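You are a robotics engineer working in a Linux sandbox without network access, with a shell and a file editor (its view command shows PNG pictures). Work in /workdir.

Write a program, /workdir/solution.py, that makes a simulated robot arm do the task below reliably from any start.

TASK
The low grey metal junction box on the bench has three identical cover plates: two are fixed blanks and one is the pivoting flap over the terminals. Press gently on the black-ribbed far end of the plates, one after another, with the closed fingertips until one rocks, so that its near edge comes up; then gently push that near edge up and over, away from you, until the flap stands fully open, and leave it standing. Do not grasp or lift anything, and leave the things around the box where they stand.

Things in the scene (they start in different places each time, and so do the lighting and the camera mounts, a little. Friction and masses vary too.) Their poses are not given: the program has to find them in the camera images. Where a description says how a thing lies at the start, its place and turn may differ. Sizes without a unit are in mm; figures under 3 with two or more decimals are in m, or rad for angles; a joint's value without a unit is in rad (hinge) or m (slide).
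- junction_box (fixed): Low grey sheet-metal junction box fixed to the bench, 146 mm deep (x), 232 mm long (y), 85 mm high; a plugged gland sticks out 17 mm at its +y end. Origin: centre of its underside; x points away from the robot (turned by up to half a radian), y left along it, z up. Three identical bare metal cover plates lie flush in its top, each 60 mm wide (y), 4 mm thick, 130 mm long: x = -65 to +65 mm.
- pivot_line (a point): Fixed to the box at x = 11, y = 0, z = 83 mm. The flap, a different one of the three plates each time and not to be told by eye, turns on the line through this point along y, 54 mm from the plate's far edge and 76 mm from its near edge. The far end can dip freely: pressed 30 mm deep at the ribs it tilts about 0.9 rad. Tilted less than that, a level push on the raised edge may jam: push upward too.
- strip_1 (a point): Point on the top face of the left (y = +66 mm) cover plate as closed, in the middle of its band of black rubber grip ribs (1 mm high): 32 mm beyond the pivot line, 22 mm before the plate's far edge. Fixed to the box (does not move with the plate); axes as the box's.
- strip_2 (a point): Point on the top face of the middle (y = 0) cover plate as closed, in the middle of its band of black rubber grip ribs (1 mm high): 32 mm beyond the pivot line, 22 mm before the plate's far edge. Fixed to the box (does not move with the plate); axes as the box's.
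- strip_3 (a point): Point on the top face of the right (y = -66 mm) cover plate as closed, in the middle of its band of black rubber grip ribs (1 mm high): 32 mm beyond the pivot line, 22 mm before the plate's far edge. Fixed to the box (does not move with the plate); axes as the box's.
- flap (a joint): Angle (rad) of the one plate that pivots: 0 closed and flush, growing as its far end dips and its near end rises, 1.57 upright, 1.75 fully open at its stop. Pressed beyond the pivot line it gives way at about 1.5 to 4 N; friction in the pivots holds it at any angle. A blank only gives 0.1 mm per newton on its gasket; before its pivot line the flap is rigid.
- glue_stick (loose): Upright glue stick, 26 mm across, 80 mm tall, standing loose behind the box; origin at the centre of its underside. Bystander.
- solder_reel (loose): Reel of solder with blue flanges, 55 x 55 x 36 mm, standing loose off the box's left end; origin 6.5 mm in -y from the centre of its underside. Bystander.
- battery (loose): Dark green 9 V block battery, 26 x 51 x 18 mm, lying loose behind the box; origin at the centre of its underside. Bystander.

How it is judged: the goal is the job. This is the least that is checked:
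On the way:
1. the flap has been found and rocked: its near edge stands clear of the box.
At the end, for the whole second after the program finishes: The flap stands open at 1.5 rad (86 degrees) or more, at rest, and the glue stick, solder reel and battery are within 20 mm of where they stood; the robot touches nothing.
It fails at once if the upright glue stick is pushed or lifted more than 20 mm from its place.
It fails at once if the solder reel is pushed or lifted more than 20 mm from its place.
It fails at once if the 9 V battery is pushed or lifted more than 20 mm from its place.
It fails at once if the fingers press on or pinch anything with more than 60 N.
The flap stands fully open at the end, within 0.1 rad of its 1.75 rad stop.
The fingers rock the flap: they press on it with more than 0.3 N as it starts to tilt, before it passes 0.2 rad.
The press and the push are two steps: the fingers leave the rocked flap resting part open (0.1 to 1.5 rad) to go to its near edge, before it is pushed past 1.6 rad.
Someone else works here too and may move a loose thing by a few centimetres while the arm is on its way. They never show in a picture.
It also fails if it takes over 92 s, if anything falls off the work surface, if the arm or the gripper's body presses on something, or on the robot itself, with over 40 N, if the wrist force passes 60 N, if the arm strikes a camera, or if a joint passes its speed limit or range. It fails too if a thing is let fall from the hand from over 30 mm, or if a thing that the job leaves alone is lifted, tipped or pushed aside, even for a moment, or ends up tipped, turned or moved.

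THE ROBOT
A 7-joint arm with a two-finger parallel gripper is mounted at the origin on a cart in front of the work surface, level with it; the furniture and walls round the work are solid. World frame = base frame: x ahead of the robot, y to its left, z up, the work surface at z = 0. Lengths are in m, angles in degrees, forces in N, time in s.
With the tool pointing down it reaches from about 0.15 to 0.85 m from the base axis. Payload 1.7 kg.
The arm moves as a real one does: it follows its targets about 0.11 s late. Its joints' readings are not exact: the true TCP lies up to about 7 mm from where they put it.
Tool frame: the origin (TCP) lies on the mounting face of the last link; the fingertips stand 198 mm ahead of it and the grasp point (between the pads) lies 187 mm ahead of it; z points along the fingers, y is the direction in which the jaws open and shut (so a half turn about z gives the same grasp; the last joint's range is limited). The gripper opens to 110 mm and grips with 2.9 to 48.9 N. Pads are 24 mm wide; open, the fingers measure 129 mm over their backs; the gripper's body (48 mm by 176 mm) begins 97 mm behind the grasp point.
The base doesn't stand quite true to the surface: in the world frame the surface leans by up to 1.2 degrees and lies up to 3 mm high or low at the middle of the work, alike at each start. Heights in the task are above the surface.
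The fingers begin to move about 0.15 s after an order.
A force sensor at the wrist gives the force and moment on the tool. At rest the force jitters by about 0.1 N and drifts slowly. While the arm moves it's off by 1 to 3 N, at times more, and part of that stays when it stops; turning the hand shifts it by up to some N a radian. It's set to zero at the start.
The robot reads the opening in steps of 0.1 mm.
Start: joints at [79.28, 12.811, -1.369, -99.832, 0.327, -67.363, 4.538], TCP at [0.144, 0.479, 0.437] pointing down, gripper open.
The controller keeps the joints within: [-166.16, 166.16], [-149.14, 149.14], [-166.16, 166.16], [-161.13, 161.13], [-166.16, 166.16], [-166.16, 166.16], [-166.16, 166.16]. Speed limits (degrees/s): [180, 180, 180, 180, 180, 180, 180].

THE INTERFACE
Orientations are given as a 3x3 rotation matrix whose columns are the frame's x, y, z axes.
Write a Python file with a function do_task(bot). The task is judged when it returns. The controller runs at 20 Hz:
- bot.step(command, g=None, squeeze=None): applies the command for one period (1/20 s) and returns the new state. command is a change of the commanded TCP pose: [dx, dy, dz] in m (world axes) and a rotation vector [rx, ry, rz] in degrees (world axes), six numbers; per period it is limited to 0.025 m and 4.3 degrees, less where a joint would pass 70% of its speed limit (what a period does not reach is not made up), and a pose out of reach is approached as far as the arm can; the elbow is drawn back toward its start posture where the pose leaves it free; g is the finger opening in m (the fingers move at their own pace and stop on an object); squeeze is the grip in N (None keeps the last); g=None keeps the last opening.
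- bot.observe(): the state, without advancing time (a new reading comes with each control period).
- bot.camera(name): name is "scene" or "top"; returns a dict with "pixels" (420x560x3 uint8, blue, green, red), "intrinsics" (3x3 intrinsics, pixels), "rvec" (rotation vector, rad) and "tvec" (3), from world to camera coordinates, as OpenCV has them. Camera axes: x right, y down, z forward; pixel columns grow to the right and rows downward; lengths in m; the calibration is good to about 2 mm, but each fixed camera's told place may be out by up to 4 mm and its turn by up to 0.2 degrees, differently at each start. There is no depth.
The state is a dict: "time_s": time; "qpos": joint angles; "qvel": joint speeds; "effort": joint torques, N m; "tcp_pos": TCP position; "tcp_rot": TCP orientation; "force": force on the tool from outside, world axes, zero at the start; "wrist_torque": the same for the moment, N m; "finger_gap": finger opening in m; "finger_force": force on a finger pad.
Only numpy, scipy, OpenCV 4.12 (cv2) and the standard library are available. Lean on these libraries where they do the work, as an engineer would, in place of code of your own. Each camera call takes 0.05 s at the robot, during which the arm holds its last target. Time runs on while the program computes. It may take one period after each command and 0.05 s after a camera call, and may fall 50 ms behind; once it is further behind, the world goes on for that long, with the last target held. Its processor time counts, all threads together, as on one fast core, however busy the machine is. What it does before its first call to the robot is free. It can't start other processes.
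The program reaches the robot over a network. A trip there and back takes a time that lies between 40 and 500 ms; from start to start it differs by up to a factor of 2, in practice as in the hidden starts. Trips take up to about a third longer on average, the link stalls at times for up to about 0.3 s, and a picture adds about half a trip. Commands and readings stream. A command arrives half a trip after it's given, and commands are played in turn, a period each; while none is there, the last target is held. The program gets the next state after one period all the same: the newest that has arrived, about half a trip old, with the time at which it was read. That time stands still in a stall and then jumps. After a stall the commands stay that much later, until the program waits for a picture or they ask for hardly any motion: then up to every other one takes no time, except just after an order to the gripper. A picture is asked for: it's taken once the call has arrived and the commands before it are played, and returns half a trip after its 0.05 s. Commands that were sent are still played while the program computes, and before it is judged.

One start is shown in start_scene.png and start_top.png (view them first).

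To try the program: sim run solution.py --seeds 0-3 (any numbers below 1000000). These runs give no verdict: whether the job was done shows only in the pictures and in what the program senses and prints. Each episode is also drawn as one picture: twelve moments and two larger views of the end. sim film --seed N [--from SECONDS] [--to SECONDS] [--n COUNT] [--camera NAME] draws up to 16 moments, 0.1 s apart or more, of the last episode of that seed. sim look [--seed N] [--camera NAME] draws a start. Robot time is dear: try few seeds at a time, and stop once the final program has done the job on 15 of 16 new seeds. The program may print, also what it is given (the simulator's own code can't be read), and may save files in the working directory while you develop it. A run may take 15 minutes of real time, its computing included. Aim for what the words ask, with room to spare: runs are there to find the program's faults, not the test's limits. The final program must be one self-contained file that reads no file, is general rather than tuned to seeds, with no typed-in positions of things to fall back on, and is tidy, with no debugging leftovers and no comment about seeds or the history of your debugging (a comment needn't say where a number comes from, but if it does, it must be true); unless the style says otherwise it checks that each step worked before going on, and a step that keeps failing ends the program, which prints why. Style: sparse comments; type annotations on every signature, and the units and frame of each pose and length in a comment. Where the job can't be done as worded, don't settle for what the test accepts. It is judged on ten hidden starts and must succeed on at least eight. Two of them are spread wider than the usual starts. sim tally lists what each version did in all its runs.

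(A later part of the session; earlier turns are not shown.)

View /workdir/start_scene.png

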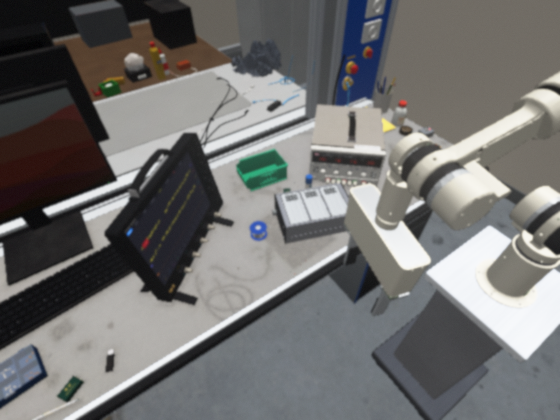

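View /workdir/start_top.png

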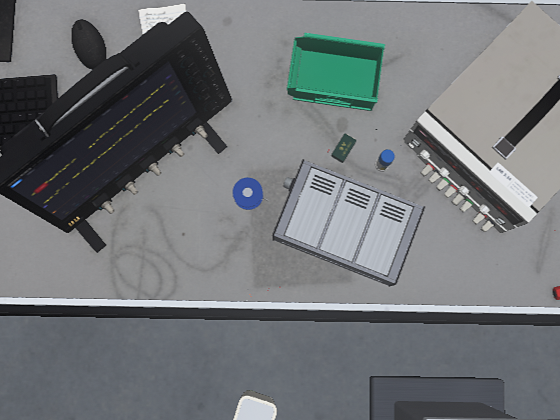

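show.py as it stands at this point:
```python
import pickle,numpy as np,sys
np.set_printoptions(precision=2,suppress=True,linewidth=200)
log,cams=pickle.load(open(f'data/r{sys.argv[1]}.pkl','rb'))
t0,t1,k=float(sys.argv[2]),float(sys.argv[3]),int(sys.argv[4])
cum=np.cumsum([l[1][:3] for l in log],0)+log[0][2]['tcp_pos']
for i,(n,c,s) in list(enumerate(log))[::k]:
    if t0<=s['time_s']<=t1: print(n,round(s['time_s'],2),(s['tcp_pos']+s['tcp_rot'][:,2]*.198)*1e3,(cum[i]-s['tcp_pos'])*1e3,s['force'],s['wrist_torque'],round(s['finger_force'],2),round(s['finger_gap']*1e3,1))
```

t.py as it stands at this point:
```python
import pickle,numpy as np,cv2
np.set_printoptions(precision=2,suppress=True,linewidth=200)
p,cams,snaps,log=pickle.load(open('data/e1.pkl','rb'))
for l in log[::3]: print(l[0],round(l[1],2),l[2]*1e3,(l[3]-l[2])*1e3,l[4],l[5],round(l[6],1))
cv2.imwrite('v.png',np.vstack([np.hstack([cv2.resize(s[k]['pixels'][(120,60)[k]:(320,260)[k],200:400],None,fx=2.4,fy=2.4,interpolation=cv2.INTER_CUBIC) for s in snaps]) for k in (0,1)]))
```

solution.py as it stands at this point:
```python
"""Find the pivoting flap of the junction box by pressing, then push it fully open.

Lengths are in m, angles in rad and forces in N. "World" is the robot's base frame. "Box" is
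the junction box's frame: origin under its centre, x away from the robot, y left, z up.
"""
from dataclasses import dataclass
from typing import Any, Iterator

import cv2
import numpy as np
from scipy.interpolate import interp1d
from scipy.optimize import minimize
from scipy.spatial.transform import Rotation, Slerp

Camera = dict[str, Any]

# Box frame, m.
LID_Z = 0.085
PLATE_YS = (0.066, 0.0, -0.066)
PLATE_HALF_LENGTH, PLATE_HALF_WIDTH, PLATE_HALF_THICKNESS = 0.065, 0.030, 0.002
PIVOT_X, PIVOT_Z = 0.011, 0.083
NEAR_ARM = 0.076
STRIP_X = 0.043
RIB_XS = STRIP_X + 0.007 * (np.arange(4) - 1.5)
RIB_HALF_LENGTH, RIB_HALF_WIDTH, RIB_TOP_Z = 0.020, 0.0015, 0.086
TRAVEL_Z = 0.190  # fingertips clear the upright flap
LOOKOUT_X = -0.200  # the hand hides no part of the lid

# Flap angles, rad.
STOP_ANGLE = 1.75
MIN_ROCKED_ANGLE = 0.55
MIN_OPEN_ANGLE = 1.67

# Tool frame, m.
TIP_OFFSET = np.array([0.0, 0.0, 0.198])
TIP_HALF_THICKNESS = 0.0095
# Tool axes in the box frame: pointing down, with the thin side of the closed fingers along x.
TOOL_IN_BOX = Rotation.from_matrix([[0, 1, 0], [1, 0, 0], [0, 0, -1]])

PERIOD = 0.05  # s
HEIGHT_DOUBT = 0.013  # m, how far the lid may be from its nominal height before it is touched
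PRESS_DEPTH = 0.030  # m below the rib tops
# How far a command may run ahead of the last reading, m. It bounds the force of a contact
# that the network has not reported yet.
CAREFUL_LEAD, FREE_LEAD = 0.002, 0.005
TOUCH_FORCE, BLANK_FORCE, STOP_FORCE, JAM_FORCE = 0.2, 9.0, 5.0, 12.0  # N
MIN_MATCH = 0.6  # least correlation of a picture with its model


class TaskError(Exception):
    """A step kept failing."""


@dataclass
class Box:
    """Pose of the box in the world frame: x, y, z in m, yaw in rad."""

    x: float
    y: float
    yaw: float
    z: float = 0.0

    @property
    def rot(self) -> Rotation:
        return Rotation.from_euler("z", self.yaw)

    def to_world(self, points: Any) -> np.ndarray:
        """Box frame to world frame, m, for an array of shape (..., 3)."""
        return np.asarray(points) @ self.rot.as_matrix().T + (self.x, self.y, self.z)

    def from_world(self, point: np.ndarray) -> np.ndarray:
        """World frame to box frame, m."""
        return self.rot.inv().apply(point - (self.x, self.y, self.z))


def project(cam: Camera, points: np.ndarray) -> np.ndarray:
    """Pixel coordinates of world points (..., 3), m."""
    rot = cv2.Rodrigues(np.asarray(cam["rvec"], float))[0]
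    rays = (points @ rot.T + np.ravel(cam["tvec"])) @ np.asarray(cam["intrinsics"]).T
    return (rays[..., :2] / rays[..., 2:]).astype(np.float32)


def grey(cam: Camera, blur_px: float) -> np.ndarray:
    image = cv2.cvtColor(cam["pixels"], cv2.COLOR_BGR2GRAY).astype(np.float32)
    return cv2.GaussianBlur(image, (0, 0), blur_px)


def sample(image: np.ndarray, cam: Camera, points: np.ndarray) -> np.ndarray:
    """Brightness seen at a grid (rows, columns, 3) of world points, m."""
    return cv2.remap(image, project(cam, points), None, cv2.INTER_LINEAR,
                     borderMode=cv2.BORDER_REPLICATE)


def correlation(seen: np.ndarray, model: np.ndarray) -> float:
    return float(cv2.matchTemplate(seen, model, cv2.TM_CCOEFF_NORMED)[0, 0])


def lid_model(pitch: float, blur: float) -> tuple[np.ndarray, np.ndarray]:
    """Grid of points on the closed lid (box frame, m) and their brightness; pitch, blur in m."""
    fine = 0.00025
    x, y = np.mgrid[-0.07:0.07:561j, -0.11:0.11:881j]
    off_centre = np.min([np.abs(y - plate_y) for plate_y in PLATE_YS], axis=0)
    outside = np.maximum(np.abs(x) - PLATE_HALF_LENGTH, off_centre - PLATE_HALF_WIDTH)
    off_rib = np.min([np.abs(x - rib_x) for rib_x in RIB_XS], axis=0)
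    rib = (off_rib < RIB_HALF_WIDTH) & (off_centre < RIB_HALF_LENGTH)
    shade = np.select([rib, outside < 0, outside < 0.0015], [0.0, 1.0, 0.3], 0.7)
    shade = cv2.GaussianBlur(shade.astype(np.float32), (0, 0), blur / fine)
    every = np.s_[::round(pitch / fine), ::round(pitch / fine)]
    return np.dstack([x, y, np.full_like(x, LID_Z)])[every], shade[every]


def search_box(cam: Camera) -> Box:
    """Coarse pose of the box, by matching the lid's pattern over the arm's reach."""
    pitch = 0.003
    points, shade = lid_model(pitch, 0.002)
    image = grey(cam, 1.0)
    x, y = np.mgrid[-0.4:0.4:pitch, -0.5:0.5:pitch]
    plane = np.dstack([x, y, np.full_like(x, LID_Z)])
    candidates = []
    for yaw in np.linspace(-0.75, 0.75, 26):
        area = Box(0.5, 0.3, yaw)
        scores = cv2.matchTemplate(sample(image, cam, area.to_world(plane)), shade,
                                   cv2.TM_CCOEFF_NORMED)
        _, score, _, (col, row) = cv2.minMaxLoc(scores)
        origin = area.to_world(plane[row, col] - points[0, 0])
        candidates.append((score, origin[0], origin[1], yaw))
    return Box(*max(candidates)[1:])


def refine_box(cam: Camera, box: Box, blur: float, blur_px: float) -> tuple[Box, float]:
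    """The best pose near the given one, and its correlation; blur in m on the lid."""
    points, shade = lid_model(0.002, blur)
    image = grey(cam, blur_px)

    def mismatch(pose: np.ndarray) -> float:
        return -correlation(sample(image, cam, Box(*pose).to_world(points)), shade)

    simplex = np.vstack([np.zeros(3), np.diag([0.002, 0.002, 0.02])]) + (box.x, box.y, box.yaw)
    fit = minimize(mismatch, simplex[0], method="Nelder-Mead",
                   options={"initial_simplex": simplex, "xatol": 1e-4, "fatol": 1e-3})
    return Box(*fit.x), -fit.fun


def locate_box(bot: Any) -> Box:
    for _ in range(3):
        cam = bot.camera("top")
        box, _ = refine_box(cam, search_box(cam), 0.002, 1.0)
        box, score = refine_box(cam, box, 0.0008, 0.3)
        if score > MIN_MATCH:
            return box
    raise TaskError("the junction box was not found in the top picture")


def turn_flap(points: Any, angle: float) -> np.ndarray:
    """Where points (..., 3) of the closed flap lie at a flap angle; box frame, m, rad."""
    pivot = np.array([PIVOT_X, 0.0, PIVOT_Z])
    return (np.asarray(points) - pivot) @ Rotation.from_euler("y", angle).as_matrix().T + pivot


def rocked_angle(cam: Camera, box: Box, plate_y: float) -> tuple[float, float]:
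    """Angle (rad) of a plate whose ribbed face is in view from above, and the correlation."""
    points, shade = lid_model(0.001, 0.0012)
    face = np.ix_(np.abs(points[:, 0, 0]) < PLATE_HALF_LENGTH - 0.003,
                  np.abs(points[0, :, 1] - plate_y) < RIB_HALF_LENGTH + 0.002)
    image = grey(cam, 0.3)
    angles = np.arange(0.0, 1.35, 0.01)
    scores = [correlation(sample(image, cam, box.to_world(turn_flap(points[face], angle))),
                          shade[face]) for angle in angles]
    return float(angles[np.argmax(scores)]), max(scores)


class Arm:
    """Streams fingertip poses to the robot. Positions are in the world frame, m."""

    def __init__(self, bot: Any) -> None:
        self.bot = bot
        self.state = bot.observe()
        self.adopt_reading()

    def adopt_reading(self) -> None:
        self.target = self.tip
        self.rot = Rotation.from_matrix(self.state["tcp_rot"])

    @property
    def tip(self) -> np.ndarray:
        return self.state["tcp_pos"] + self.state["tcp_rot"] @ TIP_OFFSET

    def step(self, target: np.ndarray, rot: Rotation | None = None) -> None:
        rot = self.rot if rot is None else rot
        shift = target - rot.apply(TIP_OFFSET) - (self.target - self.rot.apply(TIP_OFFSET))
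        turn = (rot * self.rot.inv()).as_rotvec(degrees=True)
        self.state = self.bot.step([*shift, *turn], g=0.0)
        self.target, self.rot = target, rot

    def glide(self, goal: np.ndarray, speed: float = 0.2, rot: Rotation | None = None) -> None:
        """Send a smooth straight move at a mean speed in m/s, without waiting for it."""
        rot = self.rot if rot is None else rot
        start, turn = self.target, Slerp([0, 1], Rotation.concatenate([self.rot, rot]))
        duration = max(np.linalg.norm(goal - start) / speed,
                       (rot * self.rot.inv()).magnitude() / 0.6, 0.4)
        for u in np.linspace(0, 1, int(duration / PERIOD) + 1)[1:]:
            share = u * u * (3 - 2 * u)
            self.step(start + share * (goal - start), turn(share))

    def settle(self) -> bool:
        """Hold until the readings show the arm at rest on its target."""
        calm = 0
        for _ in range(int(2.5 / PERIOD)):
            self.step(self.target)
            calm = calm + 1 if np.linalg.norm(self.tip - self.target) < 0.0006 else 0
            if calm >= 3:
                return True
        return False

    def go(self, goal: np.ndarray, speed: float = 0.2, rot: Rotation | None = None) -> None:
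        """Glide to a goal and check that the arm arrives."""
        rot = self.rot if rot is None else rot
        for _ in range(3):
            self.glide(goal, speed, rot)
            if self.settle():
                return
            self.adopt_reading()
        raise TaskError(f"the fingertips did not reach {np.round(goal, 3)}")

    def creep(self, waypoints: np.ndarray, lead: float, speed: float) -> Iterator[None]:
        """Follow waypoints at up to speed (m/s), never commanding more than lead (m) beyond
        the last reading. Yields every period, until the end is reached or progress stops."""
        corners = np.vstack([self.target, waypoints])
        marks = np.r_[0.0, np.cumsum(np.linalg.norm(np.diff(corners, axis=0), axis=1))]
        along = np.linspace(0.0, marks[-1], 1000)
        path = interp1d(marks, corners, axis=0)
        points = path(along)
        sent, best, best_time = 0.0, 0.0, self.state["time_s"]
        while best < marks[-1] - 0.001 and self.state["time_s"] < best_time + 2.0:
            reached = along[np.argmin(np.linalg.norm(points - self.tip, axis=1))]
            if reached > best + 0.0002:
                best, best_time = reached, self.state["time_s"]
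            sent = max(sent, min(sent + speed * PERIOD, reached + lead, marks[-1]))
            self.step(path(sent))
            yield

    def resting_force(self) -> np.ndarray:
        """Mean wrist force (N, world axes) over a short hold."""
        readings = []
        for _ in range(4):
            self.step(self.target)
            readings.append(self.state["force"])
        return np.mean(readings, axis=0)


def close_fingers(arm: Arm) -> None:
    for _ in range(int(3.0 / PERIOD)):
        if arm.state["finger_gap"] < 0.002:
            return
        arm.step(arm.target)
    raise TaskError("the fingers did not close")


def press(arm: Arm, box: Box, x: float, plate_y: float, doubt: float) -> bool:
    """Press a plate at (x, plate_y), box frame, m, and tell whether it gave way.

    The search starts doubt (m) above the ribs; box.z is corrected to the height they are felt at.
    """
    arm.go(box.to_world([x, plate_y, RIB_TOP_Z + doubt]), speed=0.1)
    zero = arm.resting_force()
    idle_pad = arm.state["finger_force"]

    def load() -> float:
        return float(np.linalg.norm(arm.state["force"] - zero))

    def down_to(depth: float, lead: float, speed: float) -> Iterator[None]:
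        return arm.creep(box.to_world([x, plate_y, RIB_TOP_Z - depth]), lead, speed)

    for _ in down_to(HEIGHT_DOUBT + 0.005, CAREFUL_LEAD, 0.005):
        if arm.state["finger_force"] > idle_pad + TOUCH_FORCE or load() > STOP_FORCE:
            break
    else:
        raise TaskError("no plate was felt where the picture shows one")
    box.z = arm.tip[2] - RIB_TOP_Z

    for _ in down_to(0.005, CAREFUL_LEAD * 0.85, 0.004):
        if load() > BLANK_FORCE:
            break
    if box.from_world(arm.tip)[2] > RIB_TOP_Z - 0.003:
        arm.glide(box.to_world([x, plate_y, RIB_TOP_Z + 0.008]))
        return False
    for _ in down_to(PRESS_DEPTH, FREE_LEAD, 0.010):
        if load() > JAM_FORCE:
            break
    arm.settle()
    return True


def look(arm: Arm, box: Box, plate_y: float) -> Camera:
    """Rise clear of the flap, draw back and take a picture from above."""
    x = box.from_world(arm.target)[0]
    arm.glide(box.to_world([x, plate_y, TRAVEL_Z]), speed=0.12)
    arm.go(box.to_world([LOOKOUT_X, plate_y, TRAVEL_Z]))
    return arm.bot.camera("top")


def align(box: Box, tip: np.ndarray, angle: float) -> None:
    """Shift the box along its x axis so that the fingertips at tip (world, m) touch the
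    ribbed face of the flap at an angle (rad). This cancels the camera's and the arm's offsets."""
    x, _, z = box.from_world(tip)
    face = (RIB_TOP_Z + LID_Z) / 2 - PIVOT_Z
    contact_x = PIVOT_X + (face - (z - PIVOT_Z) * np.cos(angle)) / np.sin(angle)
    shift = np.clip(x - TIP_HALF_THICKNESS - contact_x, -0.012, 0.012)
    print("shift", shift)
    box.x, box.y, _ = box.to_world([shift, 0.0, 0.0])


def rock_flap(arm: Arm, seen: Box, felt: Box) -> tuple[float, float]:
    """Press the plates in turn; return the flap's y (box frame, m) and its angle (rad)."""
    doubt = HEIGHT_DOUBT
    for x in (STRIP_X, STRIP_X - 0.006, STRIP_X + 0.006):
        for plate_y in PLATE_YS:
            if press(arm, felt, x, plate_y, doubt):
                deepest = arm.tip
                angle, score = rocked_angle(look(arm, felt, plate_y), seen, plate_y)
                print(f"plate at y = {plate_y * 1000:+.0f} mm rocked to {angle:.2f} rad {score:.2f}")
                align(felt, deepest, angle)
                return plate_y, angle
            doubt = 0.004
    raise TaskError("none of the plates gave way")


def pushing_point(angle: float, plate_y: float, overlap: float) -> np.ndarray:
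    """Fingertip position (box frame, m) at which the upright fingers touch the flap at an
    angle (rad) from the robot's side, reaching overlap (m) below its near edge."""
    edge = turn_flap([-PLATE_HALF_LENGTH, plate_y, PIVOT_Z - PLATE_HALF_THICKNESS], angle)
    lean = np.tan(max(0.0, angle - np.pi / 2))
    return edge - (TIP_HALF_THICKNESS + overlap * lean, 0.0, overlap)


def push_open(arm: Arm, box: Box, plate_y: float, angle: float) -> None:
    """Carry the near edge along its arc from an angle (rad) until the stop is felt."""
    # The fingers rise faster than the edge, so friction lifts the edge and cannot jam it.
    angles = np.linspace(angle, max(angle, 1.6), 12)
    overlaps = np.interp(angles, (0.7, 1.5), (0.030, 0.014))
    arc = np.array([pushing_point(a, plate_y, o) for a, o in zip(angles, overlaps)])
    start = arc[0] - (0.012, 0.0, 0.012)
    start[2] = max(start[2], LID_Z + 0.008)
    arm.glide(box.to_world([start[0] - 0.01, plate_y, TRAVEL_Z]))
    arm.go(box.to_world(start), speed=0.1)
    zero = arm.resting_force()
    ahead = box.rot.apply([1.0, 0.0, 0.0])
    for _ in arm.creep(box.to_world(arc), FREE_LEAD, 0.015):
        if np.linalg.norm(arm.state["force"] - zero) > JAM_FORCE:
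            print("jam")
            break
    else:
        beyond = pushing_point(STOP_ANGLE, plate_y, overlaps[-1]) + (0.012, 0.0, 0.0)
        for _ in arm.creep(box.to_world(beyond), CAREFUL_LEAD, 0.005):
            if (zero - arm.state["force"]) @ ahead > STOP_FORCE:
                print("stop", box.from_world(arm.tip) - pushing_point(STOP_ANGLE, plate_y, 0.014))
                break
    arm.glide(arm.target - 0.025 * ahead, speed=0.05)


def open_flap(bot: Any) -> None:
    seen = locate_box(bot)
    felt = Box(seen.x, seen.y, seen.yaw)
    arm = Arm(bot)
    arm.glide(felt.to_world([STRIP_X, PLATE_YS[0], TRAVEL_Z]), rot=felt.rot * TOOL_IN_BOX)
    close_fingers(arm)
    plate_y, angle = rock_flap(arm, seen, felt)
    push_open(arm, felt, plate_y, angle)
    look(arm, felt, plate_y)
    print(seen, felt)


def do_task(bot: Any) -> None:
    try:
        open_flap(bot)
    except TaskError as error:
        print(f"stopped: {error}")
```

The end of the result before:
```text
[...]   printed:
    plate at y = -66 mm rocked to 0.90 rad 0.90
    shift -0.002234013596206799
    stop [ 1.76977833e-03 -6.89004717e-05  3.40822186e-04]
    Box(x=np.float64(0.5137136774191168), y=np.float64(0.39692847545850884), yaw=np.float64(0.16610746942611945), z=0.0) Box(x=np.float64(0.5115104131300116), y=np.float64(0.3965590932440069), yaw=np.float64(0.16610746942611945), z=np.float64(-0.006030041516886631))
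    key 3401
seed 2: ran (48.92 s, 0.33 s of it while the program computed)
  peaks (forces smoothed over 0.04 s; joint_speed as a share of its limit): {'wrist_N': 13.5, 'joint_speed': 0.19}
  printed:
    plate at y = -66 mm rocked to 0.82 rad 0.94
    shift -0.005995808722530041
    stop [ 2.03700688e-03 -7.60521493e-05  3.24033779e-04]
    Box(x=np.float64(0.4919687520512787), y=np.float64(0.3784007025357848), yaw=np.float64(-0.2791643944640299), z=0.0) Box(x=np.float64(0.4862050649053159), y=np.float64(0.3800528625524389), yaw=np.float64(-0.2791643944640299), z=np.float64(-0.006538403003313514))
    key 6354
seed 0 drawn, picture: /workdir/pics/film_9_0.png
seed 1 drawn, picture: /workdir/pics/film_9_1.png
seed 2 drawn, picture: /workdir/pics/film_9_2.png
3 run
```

```bash
cd /workdir; python3 show.py 3401 28 37 3; cat > t.py <<'E'
import pickle,numpy as np,cv2
from solution import *
rows=[]
for k,py in (('1351',.066),('3401',-.066),('6354',-.066)):
    log,cams=pickle.load(open(f'data/r{k}.pkl','rb'))
    class B: camera=lambda s,n: cams[0][1]
    box=locate_box(B())
    row=[]
    for n,c in cams[1:]:
        u,v=project(c,box.to_world([0,py,.1])).astype(int); h=50 if n=='top' else 30
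        row.append(cv2.resize(c['pixels'][v-h:v+h,u-h:u+h],(500,500),interpolation=cv2.INTER_CUBIC))
    rows.append(np.hstack(row))
cv2.imwrite('v.png',np.vstack(rows))
E
python3 t.py
```

View /workdir/v.png

```text
creep/push_open 28.17 [471.58 322.99 105.37] [3.64 0.66 3.17] [ 0.48  0.66 -0.16] [ 0.01 -0.   -0.  ] 0.0 0.5
creep/push_open 28.32 [472.81 323.2  106.56] [3.14 0.54 2.78] [ 0.86  0.09 -0.06] [-0.01  0.   -0.01] 0.0 0.5
creep/push_open 28.48 [474.5  323.47 108.04] [2.81 0.47 2.88] [0.88 0.02 0.28] [-0.01 -0.   -0.  ] 0.0 0.5
creep/push_open 28.64 [475.56 323.6  109.02] [3.05 0.54 3.42] [ 0.52 -0.27 -0.22] [ 0.01  0.01 -0.01] 0.0 0.5
creep/push_open 28.77 [476.44 323.73 110.02] [2.83 0.49 3.22] [0.69 0.37 0.17] [ 0.01  0.   -0.01] 0.0 0.5
creep/push_open 28.9 [477.65 323.96 111.44] [3.09 0.51 3.35] [ 0.06  0.62 -0.6 ] [-0.01  0.1  -0.  ] 0.23 0.5
creep/push_open 29.08 [478.87 324.16 112.79] [3.02 0.5  3.19] [ 0.3   0.4  -0.54] [-0.01  0.09 -0.01] 0.23 0.5
creep/push_open 29.24 [480.03 324.34 114.08] [2.9  0.48 2.97] [-0.2   1.   -0.98] [-0.01  0.1  -0.01] 0.24 0.5
creep/push_open 29.36 [481.19 324.55 115.16] [3.18 0.55 3.18] [-0.12  0.26 -0.54] [-0.02  0.09 -0.  ] 0.23 0.5
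creep/push_open 29.54 [482.6  324.8  116.61] [3.2  0.54 3.04] [ 0.01  0.4  -0.38] [-0.01  0.1  -0.01] 0.23 0.5
creep/push_open 29.68 [483.86 325.   117.87] [2.99 0.51 2.75] [ 0.3   0.49 -0.71] [-0.04  0.1  -0.01] 0.24 0.5
creep/push_open 29.83 [485.07 325.19 118.99] [3.35 0.58 3.01] [-0.4   0.29 -0.56] [-0.01  0.11 -0.01] 0.23 0.5
creep/push_open 29.99 [486.51 325.46 120.26] [3.11 0.53 2.68] [-0.06  0.5  -0.6 ] [-0.02  0.09 -0.  ] 0.23 0.5
creep/push_open 30.13 [487.75 325.65 121.41] [3.34 0.57 2.76] [-0.28  0.45 -0.72] [-0.02  0.1  -0.  ] 0.24 0.5
creep/push_open 30.27 [489.04 325.86 122.44] [3.57 0.63 2.89] [-0.15  0.54 -0.59] [-0.02  0.1  -0.02] 0.23 0.5
creep/push_open 30.43 [490.49 326.12 123.66] [3.36 0.57 2.59] [ 0.55  0.52 -0.5 ] [-0.03  0.08 -0.02] 0.24 0.5
creep/push_open 30.58 [491.96 326.36 124.85] [3.46 0.59 2.56] [ 0.32  0.68 -0.1 ] [-0.01  0.12 -0.01] 0.24 0.5
creep/push_open 30.73 [493.2  326.56 125.76] [3.45 0.59 2.51] [-0.34  0.92 -0.64] [-0.03  0.1   0.  ] 0.23 0.5
creep/push_open 30.87 [494.62 326.81 126.81] [3.47 0.58 2.4 ] [-0.27  0.   -0.32] [-0.02  0.09 -0.01] 0.24 0.5
creep/push_open 31.02 [496.07 327.05 127.85] [3.73 0.64 2.46] [-0.24  0.16 -1.02] [0.   0.1  0.01] 0.23 0.5
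creep/push_open 31.18 [497.36 327.26 128.72] [3.75 0.64 2.42] [-0.26  0.53 -0.44] [-0.    0.11 -0.  ] 0.24 0.5
creep/push_open 31.32 [498.89 327.52 129.72] [3.71 0.63 2.27] [-0.63  0.29 -0.58] [-0.02  0.1  -0.01] 0.24 0.5
creep/push_open 31.48 [500.43 327.79 130.69] [3.81 0.64 2.23] [-0.1   0.27 -0.29] [-0.   0.1  0. ] 0.24 0.5
creep/push_open 31.6 [501.52 327.96 131.35] [4.01 0.69 2.29] [-0.66  0.12 -0.6 ] [-0.01  0.1   0.02] 0.24 0.5
creep/push_open 31.79 [503.52 328.3  132.5 ] [3.62 0.61 1.95] [-0.59  0.15 -0.27] [-0.01  0.1   0.02] 0.24 0.5
creep/push_open 31.93 [504.91 328.53 133.3 ] [3.85 0.66 1.95] [-0.41  0.25 -0.99] [-0.01  0.1   0.  ] 0.24 0.5
creep/push_open 32.08 [506.21 328.74 133.99] [4.06 0.69 2.01] [-0.45  0.44 -0.95] [-0.02  0.11  0.01] 0.24 0.5
creep/push_open 32.24 [508.15 329.09 134.95] [3.73 0.62 1.73] [-0.54 -0.12 -0.33] [-0.02  0.1  -0.  ] 0.24 0.5
creep/push_open 32.38 [509.49 329.3  135.6 ] [4.09 0.69 1.81] [-0.23  0.89 -0.45] [-0.    0.11 -0.02] 0.24 0.5
creep/push_open 32.53 [510.94 329.53 136.27] [4.09 0.7  1.68] [-0.72  0.34 -0.48] [-0.01  0.13  0.  ] 0.25 0.5
creep/push_open 32.67 [512.62 329.83 137.01] [3.97 0.66 1.26] [-0.35  0.27 -0.33] [-0.01  0.12  0.  ] 0.25 0.5
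creep/push_open 32.84 [514.39 330.12 137.73] [4.31 0.73 0.98] [-0.64  0.4  -0.25] [-0.01  0.09 -0.  ] 0.25 0.5
creep/push_open 32.99 [515.95 330.38 138.16] [4.07 0.69 0.72] [-0.83  0.62  0.1 ] [-0.01  0.11 -0.01] 0.25 0.5
creep/push_open 33.14 [517.76 330.69 138.52] [3.97 0.66 0.41] [-0.83  0.21 -0.56] [-0.02  0.12 -0.  ] 0.26 0.5
creep/push_open 33.28 [519.44 330.96 138.82] [4.31 0.74 0.17] [-0.05  0.17 -0.18] [-0.    0.12  0.  ] 0.26 0.5
creep/push_open 33.43 [520.99 331.24 138.92] [2.74 0.45 0.07] [-0.61  0.48 -0.13] [-0.    0.12 -0.  ] 0.26 0.5
creep/push_open 33.58 [522.85 331.56 139.  ] [ 0.9   0.14 -0.01] [-0.97  0.56 -0.19] [-0.02  0.12  0.  ] 0.27 0.5
creep/push_open 33.73 [523.88 331.73 139.  ] [ 0.39  0.07 -0.03] [-0.18  0.4   0.07] [ 0.01  0.1  -0.  ] 0.26 0.5
creep/push_open 33.89 [523.88 331.74 139.01] [ 1.11  0.17 -0.07] [-0.36  0.11 -0.04] [ 0.    0.09 -0.  ] 0.23 0.5
creep/push_open 34.04 [523.98 331.75 139.02] [ 1.7   0.27 -0.11] [-0.64  0.09 -0.46] [0.   0.13 0.01] 0.27 0.5
creep/push_open 34.18 [524.77 331.89 139.02] [ 1.68  0.27 -0.15] [-0.41  0.33 -0.  ] [0.01 0.15 0.01] 0.32 0.5
creep/push_open 34.33 [525.53 332.03 139.02] [ 1.68  0.27 -0.17] [-0.62  0.13  0.53] [ 0.01  0.15 -0.  ] 0.33 0.5
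creep/push_open 34.42 [526.04 332.11 139.  ] [ 1.92  0.31 -0.19] [-0.54  0.15  0.32] [0.01 0.15 0.01] 0.33 0.5
creep/push_open 34.64 [527.08 332.27 138.94] [ 1.45  0.25 -0.15] [-0.39  0.37  1.06] [0.03 0.14 0.02] 0.33 0.5
creep/push_open 34.75 [527.6  332.35 138.88] [ 1.66  0.28 -0.12] [-0.67  0.17  0.67] [0.02 0.15 0.01] 0.33 0.5
creep/push_open 34.92 [528.28 332.47 138.84] [ 1.72  0.29 -0.11] [-0.42  0.18  0.88] [0.01 0.15 0.01] 0.33 0.5
creep/push_open 35.09 [529.12 332.61 138.79] [ 1.62  0.27 -0.09] [-0.44  0.35  0.88] [ 0.03  0.13 -0.01] 0.33 0.5
creep/push_open 35.23 [529.82 332.72 138.75] [ 1.66  0.28 -0.08] [-0.6   0.66  0.82] [0.04 0.12 0.01] 0.33 0.5
creep/push_open 35.38 [530.5  332.85 138.7 ] [ 1.71  0.27 -0.07] [-0.3   0.72  0.78] [0.06 0.13 0.01] 0.33 0.5
creep/push_open 35.53 [531.2  332.97 138.63] [ 1.73  0.27 -0.02] [-0.45  0.16  0.54] [0.05 0.13 0.01] 0.32 0.5
creep/push_open 35.69 [531.92 333.09 138.58] [ 1.5   0.23 -0.  ] [-0.61  0.61  0.5 ] [0.06 0.16 0.02] 0.32 0.5
creep/push_open 35.84 [532.62 333.21 138.51] [1.51 0.23 0.04] [-0.67  0.93 -0.05] [0.06 0.16 0.  ] 0.31 0.5
creep/push_open 35.98 [533.16 333.3  138.47] [1.72 0.26 0.05] [-0.62  0.89 -0.02] [0.07 0.17 0.02] 0.3 0.5
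creep/push_open 36.14 [533.89 333.34 138.49] [1.63 0.31 0.  ] [-0.88  0.6  -0.04] [0.05 0.17 0.02] 0.31 0.5
creep/push_open 36.29 [534.45 333.4  138.46] [ 1.71  0.33 -0.  ] [-1.75  0.79  0.87] [0.01 0.36 0.02] 0.85 0.5
creep/push_open 36.44 [534.54 333.43 138.45] [1.57 0.24 0.  ] [-4.24 -0.4   1.96] [-0.13  0.83  0.01] 2.07 0.5
glide/push_open 36.58 [534.61 333.45 138.43] [-1.81 -0.39  0.03] [-6.25 -1.12  3.52] [-0.29  1.34  0.02] 3.45 0.5
glide/push_open 36.73 [534.64 333.46 138.42] [-13.28  -2.36   0.03] [-7.13 -1.44  4.14] [-0.36  1.5   0.02] 3.92 0.5
glide/push_open 36.89 [534.57 333.44 138.4 ] [-22.51  -3.83   0.05] [-4.62 -0.73  4.19] [-0.19  0.94  0.03] 2.66 0.5
```

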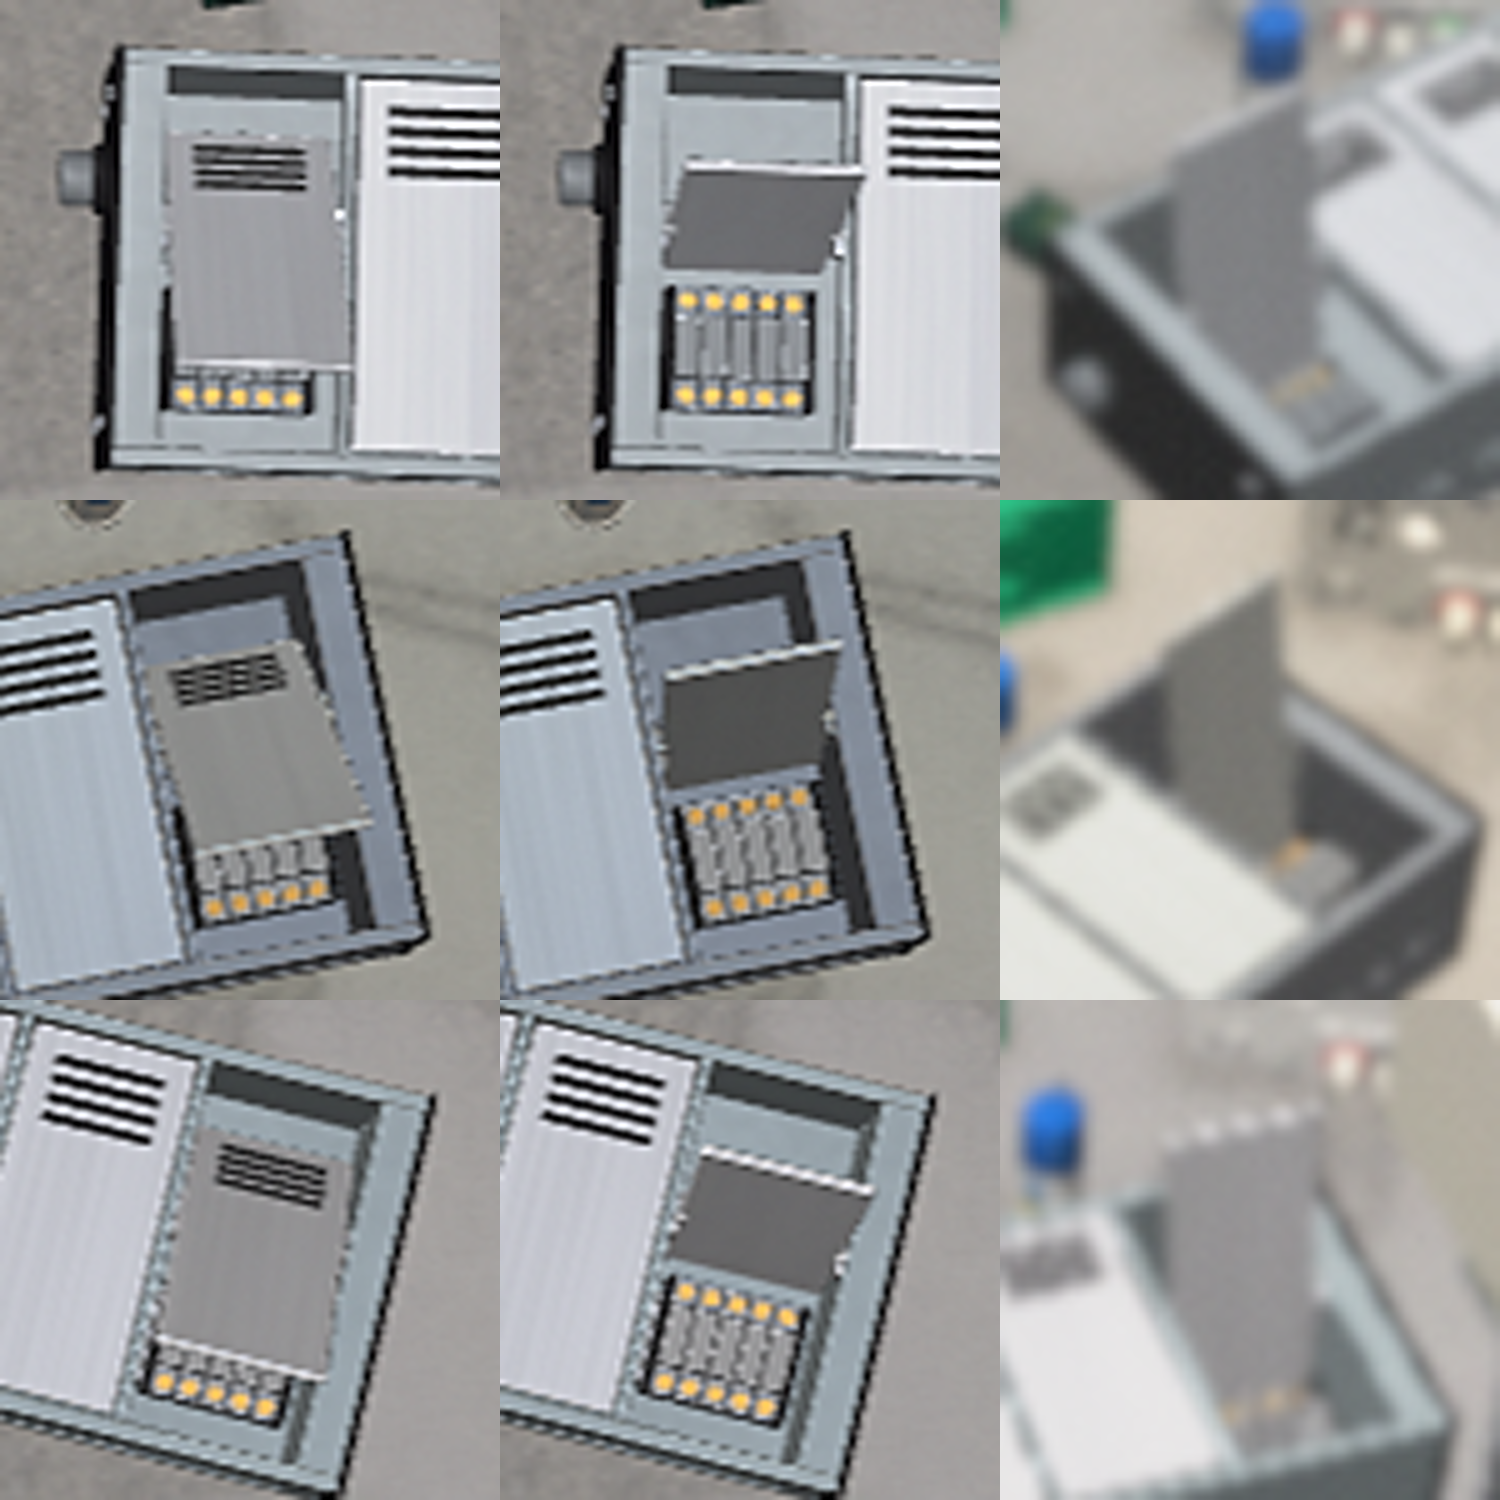

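```bash
cd /workdir; cat > ed.py <<'E'
s=open('solution.py').read()
def between(a,b,new):
    global s
    i=s.index(a); j=s.index(b,i); s=s[:i]+new+s[j:]
def rep(a,b):
    global s
    assert a in s,a
    s=s.replace(a,b)
rep("CAREFUL_LEAD, FREE_LEAD = 0.002, 0.005","CAREFUL_LEAD, FREE_LEAD = 0.0016, 0.005")
rep("0.2, 9.0, 5.0, 12.0","0.2, 8.5, 5.0, 12.0")
rep("MIN_ROCKED_ANGLE = 0.55\n","MAX_CLOSED_ANGLE = 0.12\nMIN_ROCKED_ANGLE = 0.55\n")
rep("PERIOD = 0.05  # s\n","PERIOD = 0.05  # s\nLAST_PUSH_TIME = 70.0  # s, a push begun later would not end in time\n")
rep("over the arm's reach","over the camera's view")
rep("""    candidates = []
""","""    rot = cv2.Rodrigues(np.asarray(cam["rvec"], float))[0]
    eye, axis = -rot.T @ np.ravel(cam["tvec"]), rot[2]
    middle = eye + axis * (LID_Z - eye[2]) / axis[2]
    candidates = []
""")
rep("Box(0.5, 0.3, yaw)","Box(middle[0], middle[1], yaw)")
rep("class Arm:",'''def standing_angle(cam: Camera, box: Box, plate_y: float) -> float:
    """Angle (rad) of a raised flap, from the bright line that its near edge shows from above."""
    angles = np.arange(MIN_ROCKED_ANGLE, STOP_ANGLE + 0.15, 0.01)
    edge = [(-PLATE_HALF_LENGTH, plate_y + y, PIVOT_Z) for y in np.linspace(-0.024, 0.024, 25)]
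    lines = np.array([turn_flap(edge, angle) for angle in angles])
    image = grey(cam, 0.5)
    before, on, behind = (sample(image, cam, box.to_world(lines + (dx, 0.0, 0.0)))
                          for dx in (-0.004, 0.0, 0.004))
    return float(angles[np.argmax(np.percentile(2 * on - before - behind, 30, axis=1))])


class Arm:''')
between("def press(","def look(",'''def gives_way(arm: Arm, box: Box, x: float, plate_y: float, doubt: float) -> bool:
    """Press lightly on a plate at (x, plate_y), box frame, m; stay on it if it gives way.

    The search starts doubt (m) above the ribs; box.z is corrected to the height they are felt at.
    """
    arm.go(box.to_world([x, plate_y, RIB_TOP_Z + doubt]), speed=0.1)
    arm.tare()
    idle_pad = arm.state["finger_force"]
    lowest = box.to_world([x, plate_y, RIB_TOP_Z - HEIGHT_DOUBT - 0.005])
    for _ in arm.creep(lowest, CAREFUL_LEAD, 0.005):
        if arm.state["finger_force"] > idle_pad + TOUCH_FORCE or arm.load > STOP_FORCE:
            break
    else:
        raise TaskError("no plate was felt where the picture shows one")
    box.z = arm.tip[2] - RIB_TOP_Z

    for _ in arm.creep(box.to_world([x, plate_y, RIB_TOP_Z - 0.005]), CAREFUL_LEAD, 0.004):
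        if arm.load > BLANK_FORCE:
            break
    if box.from_world(arm.tip)[2] < RIB_TOP_Z - 0.003:
        return True
    arm.glide(box.to_world([x, plate_y, RIB_TOP_Z + 0.008]))
    return False


''')
between("    def resting_force","def close_fingers",'''    def tare(self) -> None:
        """Take the wrist force over a short hold as zero."""
        readings = []
        for _ in range(4):
            self.step(self.target)
            readings.append(self.state["force"])
        self.zero = np.mean(readings, axis=0)


''')
rep("""        self.state = bot.observe()
""","""        self.state = bot.observe()
        self.zero = np.zeros(3)
""")
rep("""    def step(self""","""    @property
    def load(self) -> float:
        \"\"\"Size of the wrist force since the last tare, N.\"\"\"
        return float(np.linalg.norm(self.state["force"] - self.zero))

    def step(self""")
rep('''    print("shift", shift)\n''','')
between("def rock_flap(","def pushing_point",'''def tilt(arm: Arm, seen: Box, felt: Box, x: float, plate_y: float) -> float:
    """Press on down at (x, plate_y), box frame, m, let go and return the plate's angle (rad)."""
    for _ in arm.creep(felt.to_world([x, plate_y, RIB_TOP_Z - PRESS_DEPTH]), FREE_LEAD, 0.010):
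        if arm.load > JAM_FORCE:
            arm.step(arm.tip)
            break
    arm.settle()
    deepest = arm.tip
    draw_back(arm, felt, plate_y)
    for _ in range(3):
        angle, score = rocked_angle(arm.bot.camera("top"), seen, plate_y)
        if score > MIN_MATCH:
            if angle > MAX_CLOSED_ANGLE:
                align(felt, deepest, angle)
            return angle
    raise TaskError("the pressed plate cannot be made out in the top picture")


def rock_flap(arm: Arm, seen: Box, felt: Box) -> tuple[float, float]:
    """Press the plates in turn; return the flap's y (box frame, m) and its angle (rad)."""
    doubt = HEIGHT_DOUBT
    for x, plate_y in product((STRIP_X, STRIP_X - 0.007, STRIP_X + 0.007), PLATE_YS):
        if not gives_way(arm, felt, x, plate_y, doubt):
            doubt = 0.005
            continue
        angle = tilt(arm, seen, felt, x, plate_y)
        if angle < MIN_ROCKED_ANGLE:
            arm.glide(felt.to_world([STRIP_X, plate_y, TRAVEL_Z]))
            if angle <= MAX_CLOSED_ANGLE:
                felt.z, doubt = 0.0, HEIGHT_DOUBT
                continue
            arm.go(felt.to_world([STRIP_X, plate_y, RIB_TOP_Z + 0.005]), speed=0.1)
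            arm.tare()
            angle = tilt(arm, seen, felt, STRIP_X, plate_y)
        if angle < MIN_ROCKED_ANGLE:
            raise TaskError(f"the flap rocks no further than {angle:.2f} rad")
        return plate_y, angle
    raise TaskError("none of the plates gave way")


''')
between("def look(","def align",'''def draw_back(arm: Arm, box: Box, plate_y: float) -> None:
    """Rise clear of the flap at plate_y (box frame, m) and uncover the lid for the top camera."""
    x = box.from_world(arm.target)[0]
    arm.glide(box.to_world([x, plate_y, TRAVEL_Z]), speed=0.12)
    arm.go(box.to_world([LOOKOUT_X, plate_y, TRAVEL_Z]))


''')
rep("from typing","from itertools import product\nfrom typing")
between("    zero = arm.resting_force()\n    ahead","def do_task",'''    arm.tare()
    for _ in arm.creep(box.to_world(arc), FREE_LEAD, 0.015):
        if arm.load > JAM_FORCE:
            break
    else:
        past_stop = pushing_point(STOP_ANGLE, plate_y, overlaps[-1]) + (0.012, 0.0, 0.0)
        for _ in arm.creep(box.to_world(past_stop), CAREFUL_LEAD, 0.005):
            if arm.load > STOP_FORCE:
                break
    arm.glide(arm.target - box.rot.apply([0.025, 0.0, 0.0]), speed=0.05)


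def open_flap(bot: Any) -> None:
    # The box as the camera places it, and as the arm's own readings place it.
    seen = locate_box(bot)
    felt = replace(seen)
    arm = Arm(bot)
    arm.glide(felt.to_world([STRIP_X, PLATE_YS[0], TRAVEL_Z]), rot=felt.rot * TOOL_IN_BOX)
    close_fingers(arm)

    plate_y, rocked = rock_flap(arm, seen, felt)
    print(f"plate {PLATE_YS.index(plate_y) + 1} rocked to {rocked:.2f} rad")
    for _ in range(3):
        if arm.state["time_s"] > LAST_PUSH_TIME:
            raise TaskError("no time is left to push the flap open")
        push_open(arm, felt, plate_y, rocked)
        draw_back(arm, felt, plate_y)
        angle = standing_angle(bot.camera("top"), seen, plate_y)
        print(f"the flap stands at {angle:.2f} rad")
        if angle >= MIN_OPEN_ANGLE:
            return
        rocked = min(rocked, angle)
    raise TaskError("the flap does not stay fully open")


''')
rep("import dataclass","import dataclass, replace")
rep("np.linspace(angle, max(angle, 1.6), 12)","np.linspace(angle, 1.6, 12)")
open('solution.py','w').write(s)
E
python3 ed.py; cat > t.py <<'E'
import pickle,numpy as np,cv2
from solution import *
for k,py in (('1351',.066),('3401',-.066),('6354',-.066)):
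    log,cams=pickle.load(open(f'data/r{k}.pkl','rb'))
    class B: camera=lambda s,n: cams[0][1]
    box=locate_box(B()); print(box)
    for n,c in cams[:3]: print(rocked_angle(c,box,py),standing_angle(c,box,py))
E
python3 t.py
cat >> hook.py <<'E'
_al=align
def align(box,tip,angle):
    p=np.array([box.x,box.y,box.z]); _al(box,tip,angle); print('box',p.round(4),round(box.yaw,2),'shift',round(-box.from_world(p)[0]*1e3,1))
_po=push_open
def push_open(arm,box,py,angle):
    n=len(arm.bot.log); _po(arm,box,py,angle); L=[l for l in arm.bot.log[n:]]
    tips=np.array([box.from_world(l[2]['tcp_pos']+l[2]['tcp_rot'][:,2]*.198) for l in L]); F=np.array([np.linalg.norm(l[2]['force']-arm.zero) for l in L])
    xs=pushing_point(1.75,py,.014)[0]
    print('stop dx',round((tips[:,0].max()-xs)*1e3,1),'Fstop',F.max().round(1),'Farc',F[(tips[:,0]<xs-4e-3)&(tips[:,2]<.15)][:-5].max().round(1),'flapF',max(l[2]['finger_force'] for l in arm.bot.log if l[0].startswith('creep/tilt'))*2)
E
cat solution.py hook.py > dev.py
```

```text
Box(x=np.float64(0.46347592286386347), y=np.float64(0.2576337489305074), yaw=np.float64(-0.03621010281153644), z=0.0)
(0.01, 0.9616610407829285) 1.7900000000000011
(0.8200000000000001, 0.9450940489768982) 1.610000000000001
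(1.07, 0.24834322929382324) 1.740000000000001
Box(x=np.float64(0.5136993154610336), y=np.float64(0.3969186719325202), yaw=np.float64(0.16639881725322056), z=0.0)
(0.03, 0.9649094939231873) 1.7600000000000011
(0.9, 0.9022451639175415) 1.7800000000000011
(1.0, 0.2285902500152588) 1.740000000000001
Box(x=np.float64(0.4919712320135443), y=np.float64(0.3783849494236007), yaw=np.float64(-0.27927364775916286), z=0.0)
(0.0, 0.9778386354446411) 1.8600000000000012
(0.8200000000000001, 0.9393552541732788) 0.8400000000000003
(0.99, 0.2392151653766632) 1.750000000000001
```

```bash
cd /workdir; cat > ed.py <<'E'
s=open('solution.py').read()
def rep(a,b):
    global s
    assert a in s,a
    s=s.replace(a,b)
rep('''    """Angle (rad) of a raised flap, from the bright line that its near edge shows from above."""
''','''    """Angle (rad) of the flap: by its ribs if they show, else by its bright near edge."""
    by_ribs, score = rocked_angle(cam, box, plate_y)
    if score > MIN_MATCH:
        return by_ribs
''')
rep('''angle: float) -> None:
    """Carry the near edge along its arc from an angle (rad) until the stop is felt."""''','''angle: float) -> bool:
    """Carry the near edge along its arc from an angle (rad); tell whether the stop was felt."""''')
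rep('''    arm.tare()
    for _ in arm.creep(box.to_world(arc)''','''    arm.tare()
    at_stop = False
    for _ in arm.creep(box.to_world(arc)''')
rep('''            if arm.load > STOP_FORCE:
                break
    arm.glide(arm.target - box.rot.apply([0.025, 0.0, 0.0]), speed=0.05)
''','''            if arm.load > STOP_FORCE:
                at_stop = True
                break
    arm.glide(arm.target - box.rot.apply([0.025, 0.0, 0.0]), speed=0.05)
    return at_stop
''')
rep("        push_open(arm, felt","        at_stop = push_open(arm, felt")
rep('''at {angle:.2f} rad")
        if angle >= MIN_OPEN_ANGLE''','''at {angle:.2f} rad; its stop was {'' if at_stop else 'not '}felt")
        if at_stop and angle >= MIN_OPEN_ANGLE''')
rep("        rocked = min(rocked, angle)\n","        if angle < MIN_ROCKED_ANGLE:\n            raise TaskError(\"the flap fell back\")\n        rocked = min(rocked, angle)\n")
rep("the flap does not stay fully open","the flap could not be left standing at its stop")
open('solution.py','w').write(s)
E
python3 ed.py; sed -i 's/n=len(arm.bot.log); _po(/n=len(arm.bot.log); r=_po(/' hook.py; echo "    return r" >> hook.py; cat solution.py hook.py > dev.py; sim run dev.py --seeds 10-15
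```

```text
seed 10: ran (48.29 s, 0.47 s of it while the program computed)
  peaks (forces smoothed over 0.04 s; joint_speed as a share of its limit): {'wrist_N': 13.09, 'joint_speed': 0.26}
  printed:
    box [ 0.4937  0.3173 -0.0072] 0.05 shift -4.1
    plate 3 rocked to 0.86 rad
    stop dx 1.9 Fstop 8.0 Farc 2.1 flapF 1.8869191003614105
    the flap stands at 1.74 rad; its stop was felt
    key 4308
seed 11: ran (37.99 s, 0.47 s of it while the program computed)
  peaks (forces smoothed over 0.04 s; joint_speed as a share of its limit): {'wrist_N': 7.0, 'joint_speed': 0.19}
  printed:
    box [ 0.5129  0.3119 -0.0057] -0.25 shift 2.2
    plate 1 rocked to 1.00 rad
    stop dx 2.1 Fstop 6.7 Farc 1.7 flapF 2.611551797944003
    the flap stands at 1.75 rad; its stop was felt
    key 8014
seed 12: ran (44.88 s, 0.43 s of it while the program computed)
  peaks (forces smoothed over 0.04 s; joint_speed as a share of its limit): {'wrist_N': 11.96, 'joint_speed': 0.19}
  printed:
    box [ 0.4905  0.3817 -0.0064] -0.22 shift -1.7
    plate 3 rocked to 0.91 rad
    stop dx 1.7 Fstop 7.1 Farc 1.7 flapF 2.0819298572314437
    the flap stands at 1.74 rad; its stop was felt
    key 9913
seed 13: ran (45.74 s, 0.49 s of it while the program computed)
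  peaks (forces smoothed over 0.04 s; joint_speed as a share of its limit): {'wrist_N': 11.48, 'joint_speed': 0.19}
  printed:
    box [ 0.4959  0.381  -0.0056] -0.19 shift -9.6
    plate 2 rocked to 0.76 rad
    stop dx 2.4 Fstop 6.6 Farc 2.0 flapF 1.5785788593348116
    the flap stands at 1.74 rad; its stop was felt
    key 8153
seed 14: ran (49.28 s, 0.55 s of it while the program computed)
  peaks (forces smoothed over 0.04 s; joint_speed as a share of its limit): {'wrist_N': 12.77, 'joint_speed': 0.21}
  printed:
    box [ 0.4484  0.3677 -0.0065] -0.16 shift -1.2
    plate 3 rocked to 0.92 rad
    stop dx 2.0 Fstop 7.8 Farc 1.7 flapF 2.318408168575843
    the flap stands at 1.74 rad; its stop was felt
    key 7420
seed 15: ran (46.29 s, 0.58 s of it while the program computed)
  peaks (forces smoothed over 0.04 s; joint_speed as a share of its limit): {'wrist_N': 6.13, 'joint_speed': 0.16}
  printed:
    box [ 0.5009  0.3052 -0.0064] -0.79 shift -0.4
    plate 1 rocked to 0.93 rad
    stop dx 2.1 Fstop 5.9 Farc 1.5 flapF 2.203088830865454
    the flap stands at 1.76 rad; its stop was felt
    key 994
seed 10 drawn, picture: /workdir/pics/film_15_10.png
seed 11 drawn, picture: /workdir/pics/film_15_11.png
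seed 12 drawn, picture: /workdir/pics/film_15_12.png
seed 13 drawn, picture: /workdir/pics/film_15_13.png
seed 14 drawn, picture: /workdir/pics/film_15_14.png
seed 15 drawn, picture: /workdir/pics/film_15_15.png
6 run
```

View /workdir/pics/film_15_15.png

```bash
cd /workdir; python3 -c "
import pickle,numpy as np,glob
for f in glob.glob('data/r*.pkl'):
    log,c=pickle.load(open(f,'rb')); q=np.array([l[2]['qpos'] for l in log]); print(f,q.min(0).round(),q.max(0).round())
"
```

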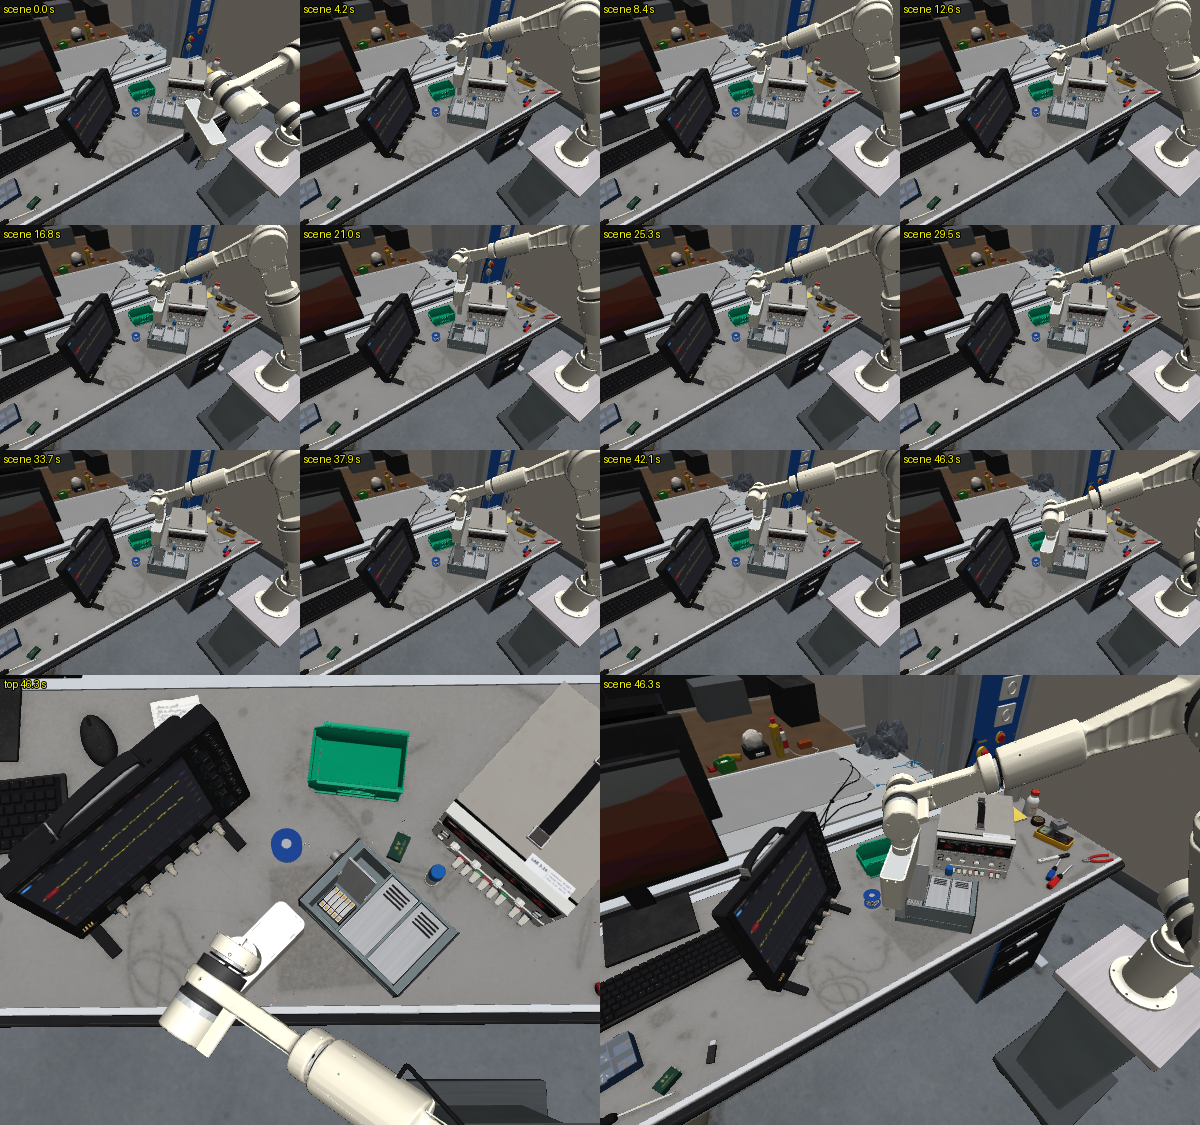

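```text
data/r8014.pkl [  33.   13.   -6. -100.   -3.  -71.  -40.] [ 79.  41.   5. -74.   2. -56.   5.]
data/r4308.pkl [  28.    2.   -4. -121.   -2.  -69.  -63.] [ 79.  37.   3. -78.   2. -48.   5.]
data/r9913.pkl [  33.   10.   -4. -111.   -4.  -73.  -42.] [ 79.  42.   5. -70.   2. -49.   5.]
data/r7420.pkl [  35.    6.   -4. -117.   -2.  -69.  -45.] [ 79.  37.   3. -78.   2. -46.   5.]
data/r1351.pkl [  35.    7.   -6. -116.   -1.  -67.  -53.] [ 79.  35.   3. -88.   3. -48.   5.]
data/r8153.pkl [  36.   13.   -4. -104.   -4.  -73.  -39.] [ 79.  42.   5. -70.   2. -52.   5.]
data/r994.pkl [  30.   13.   -9. -100.   -3.  -70.  -15.] [ 79.  40.   6. -77.   4. -54.  12.]
data/r6354.pkl [  33.   11.   -4. -110.   -4.  -73.  -39.] [ 79.  41.   5. -70.   2. -49.   5.]
data/r3401.pkl [  32.    9.   -3. -113.   -4.  -74.  -63.] [ 79.  43.   5. -67.   1. -52.   5.]
```

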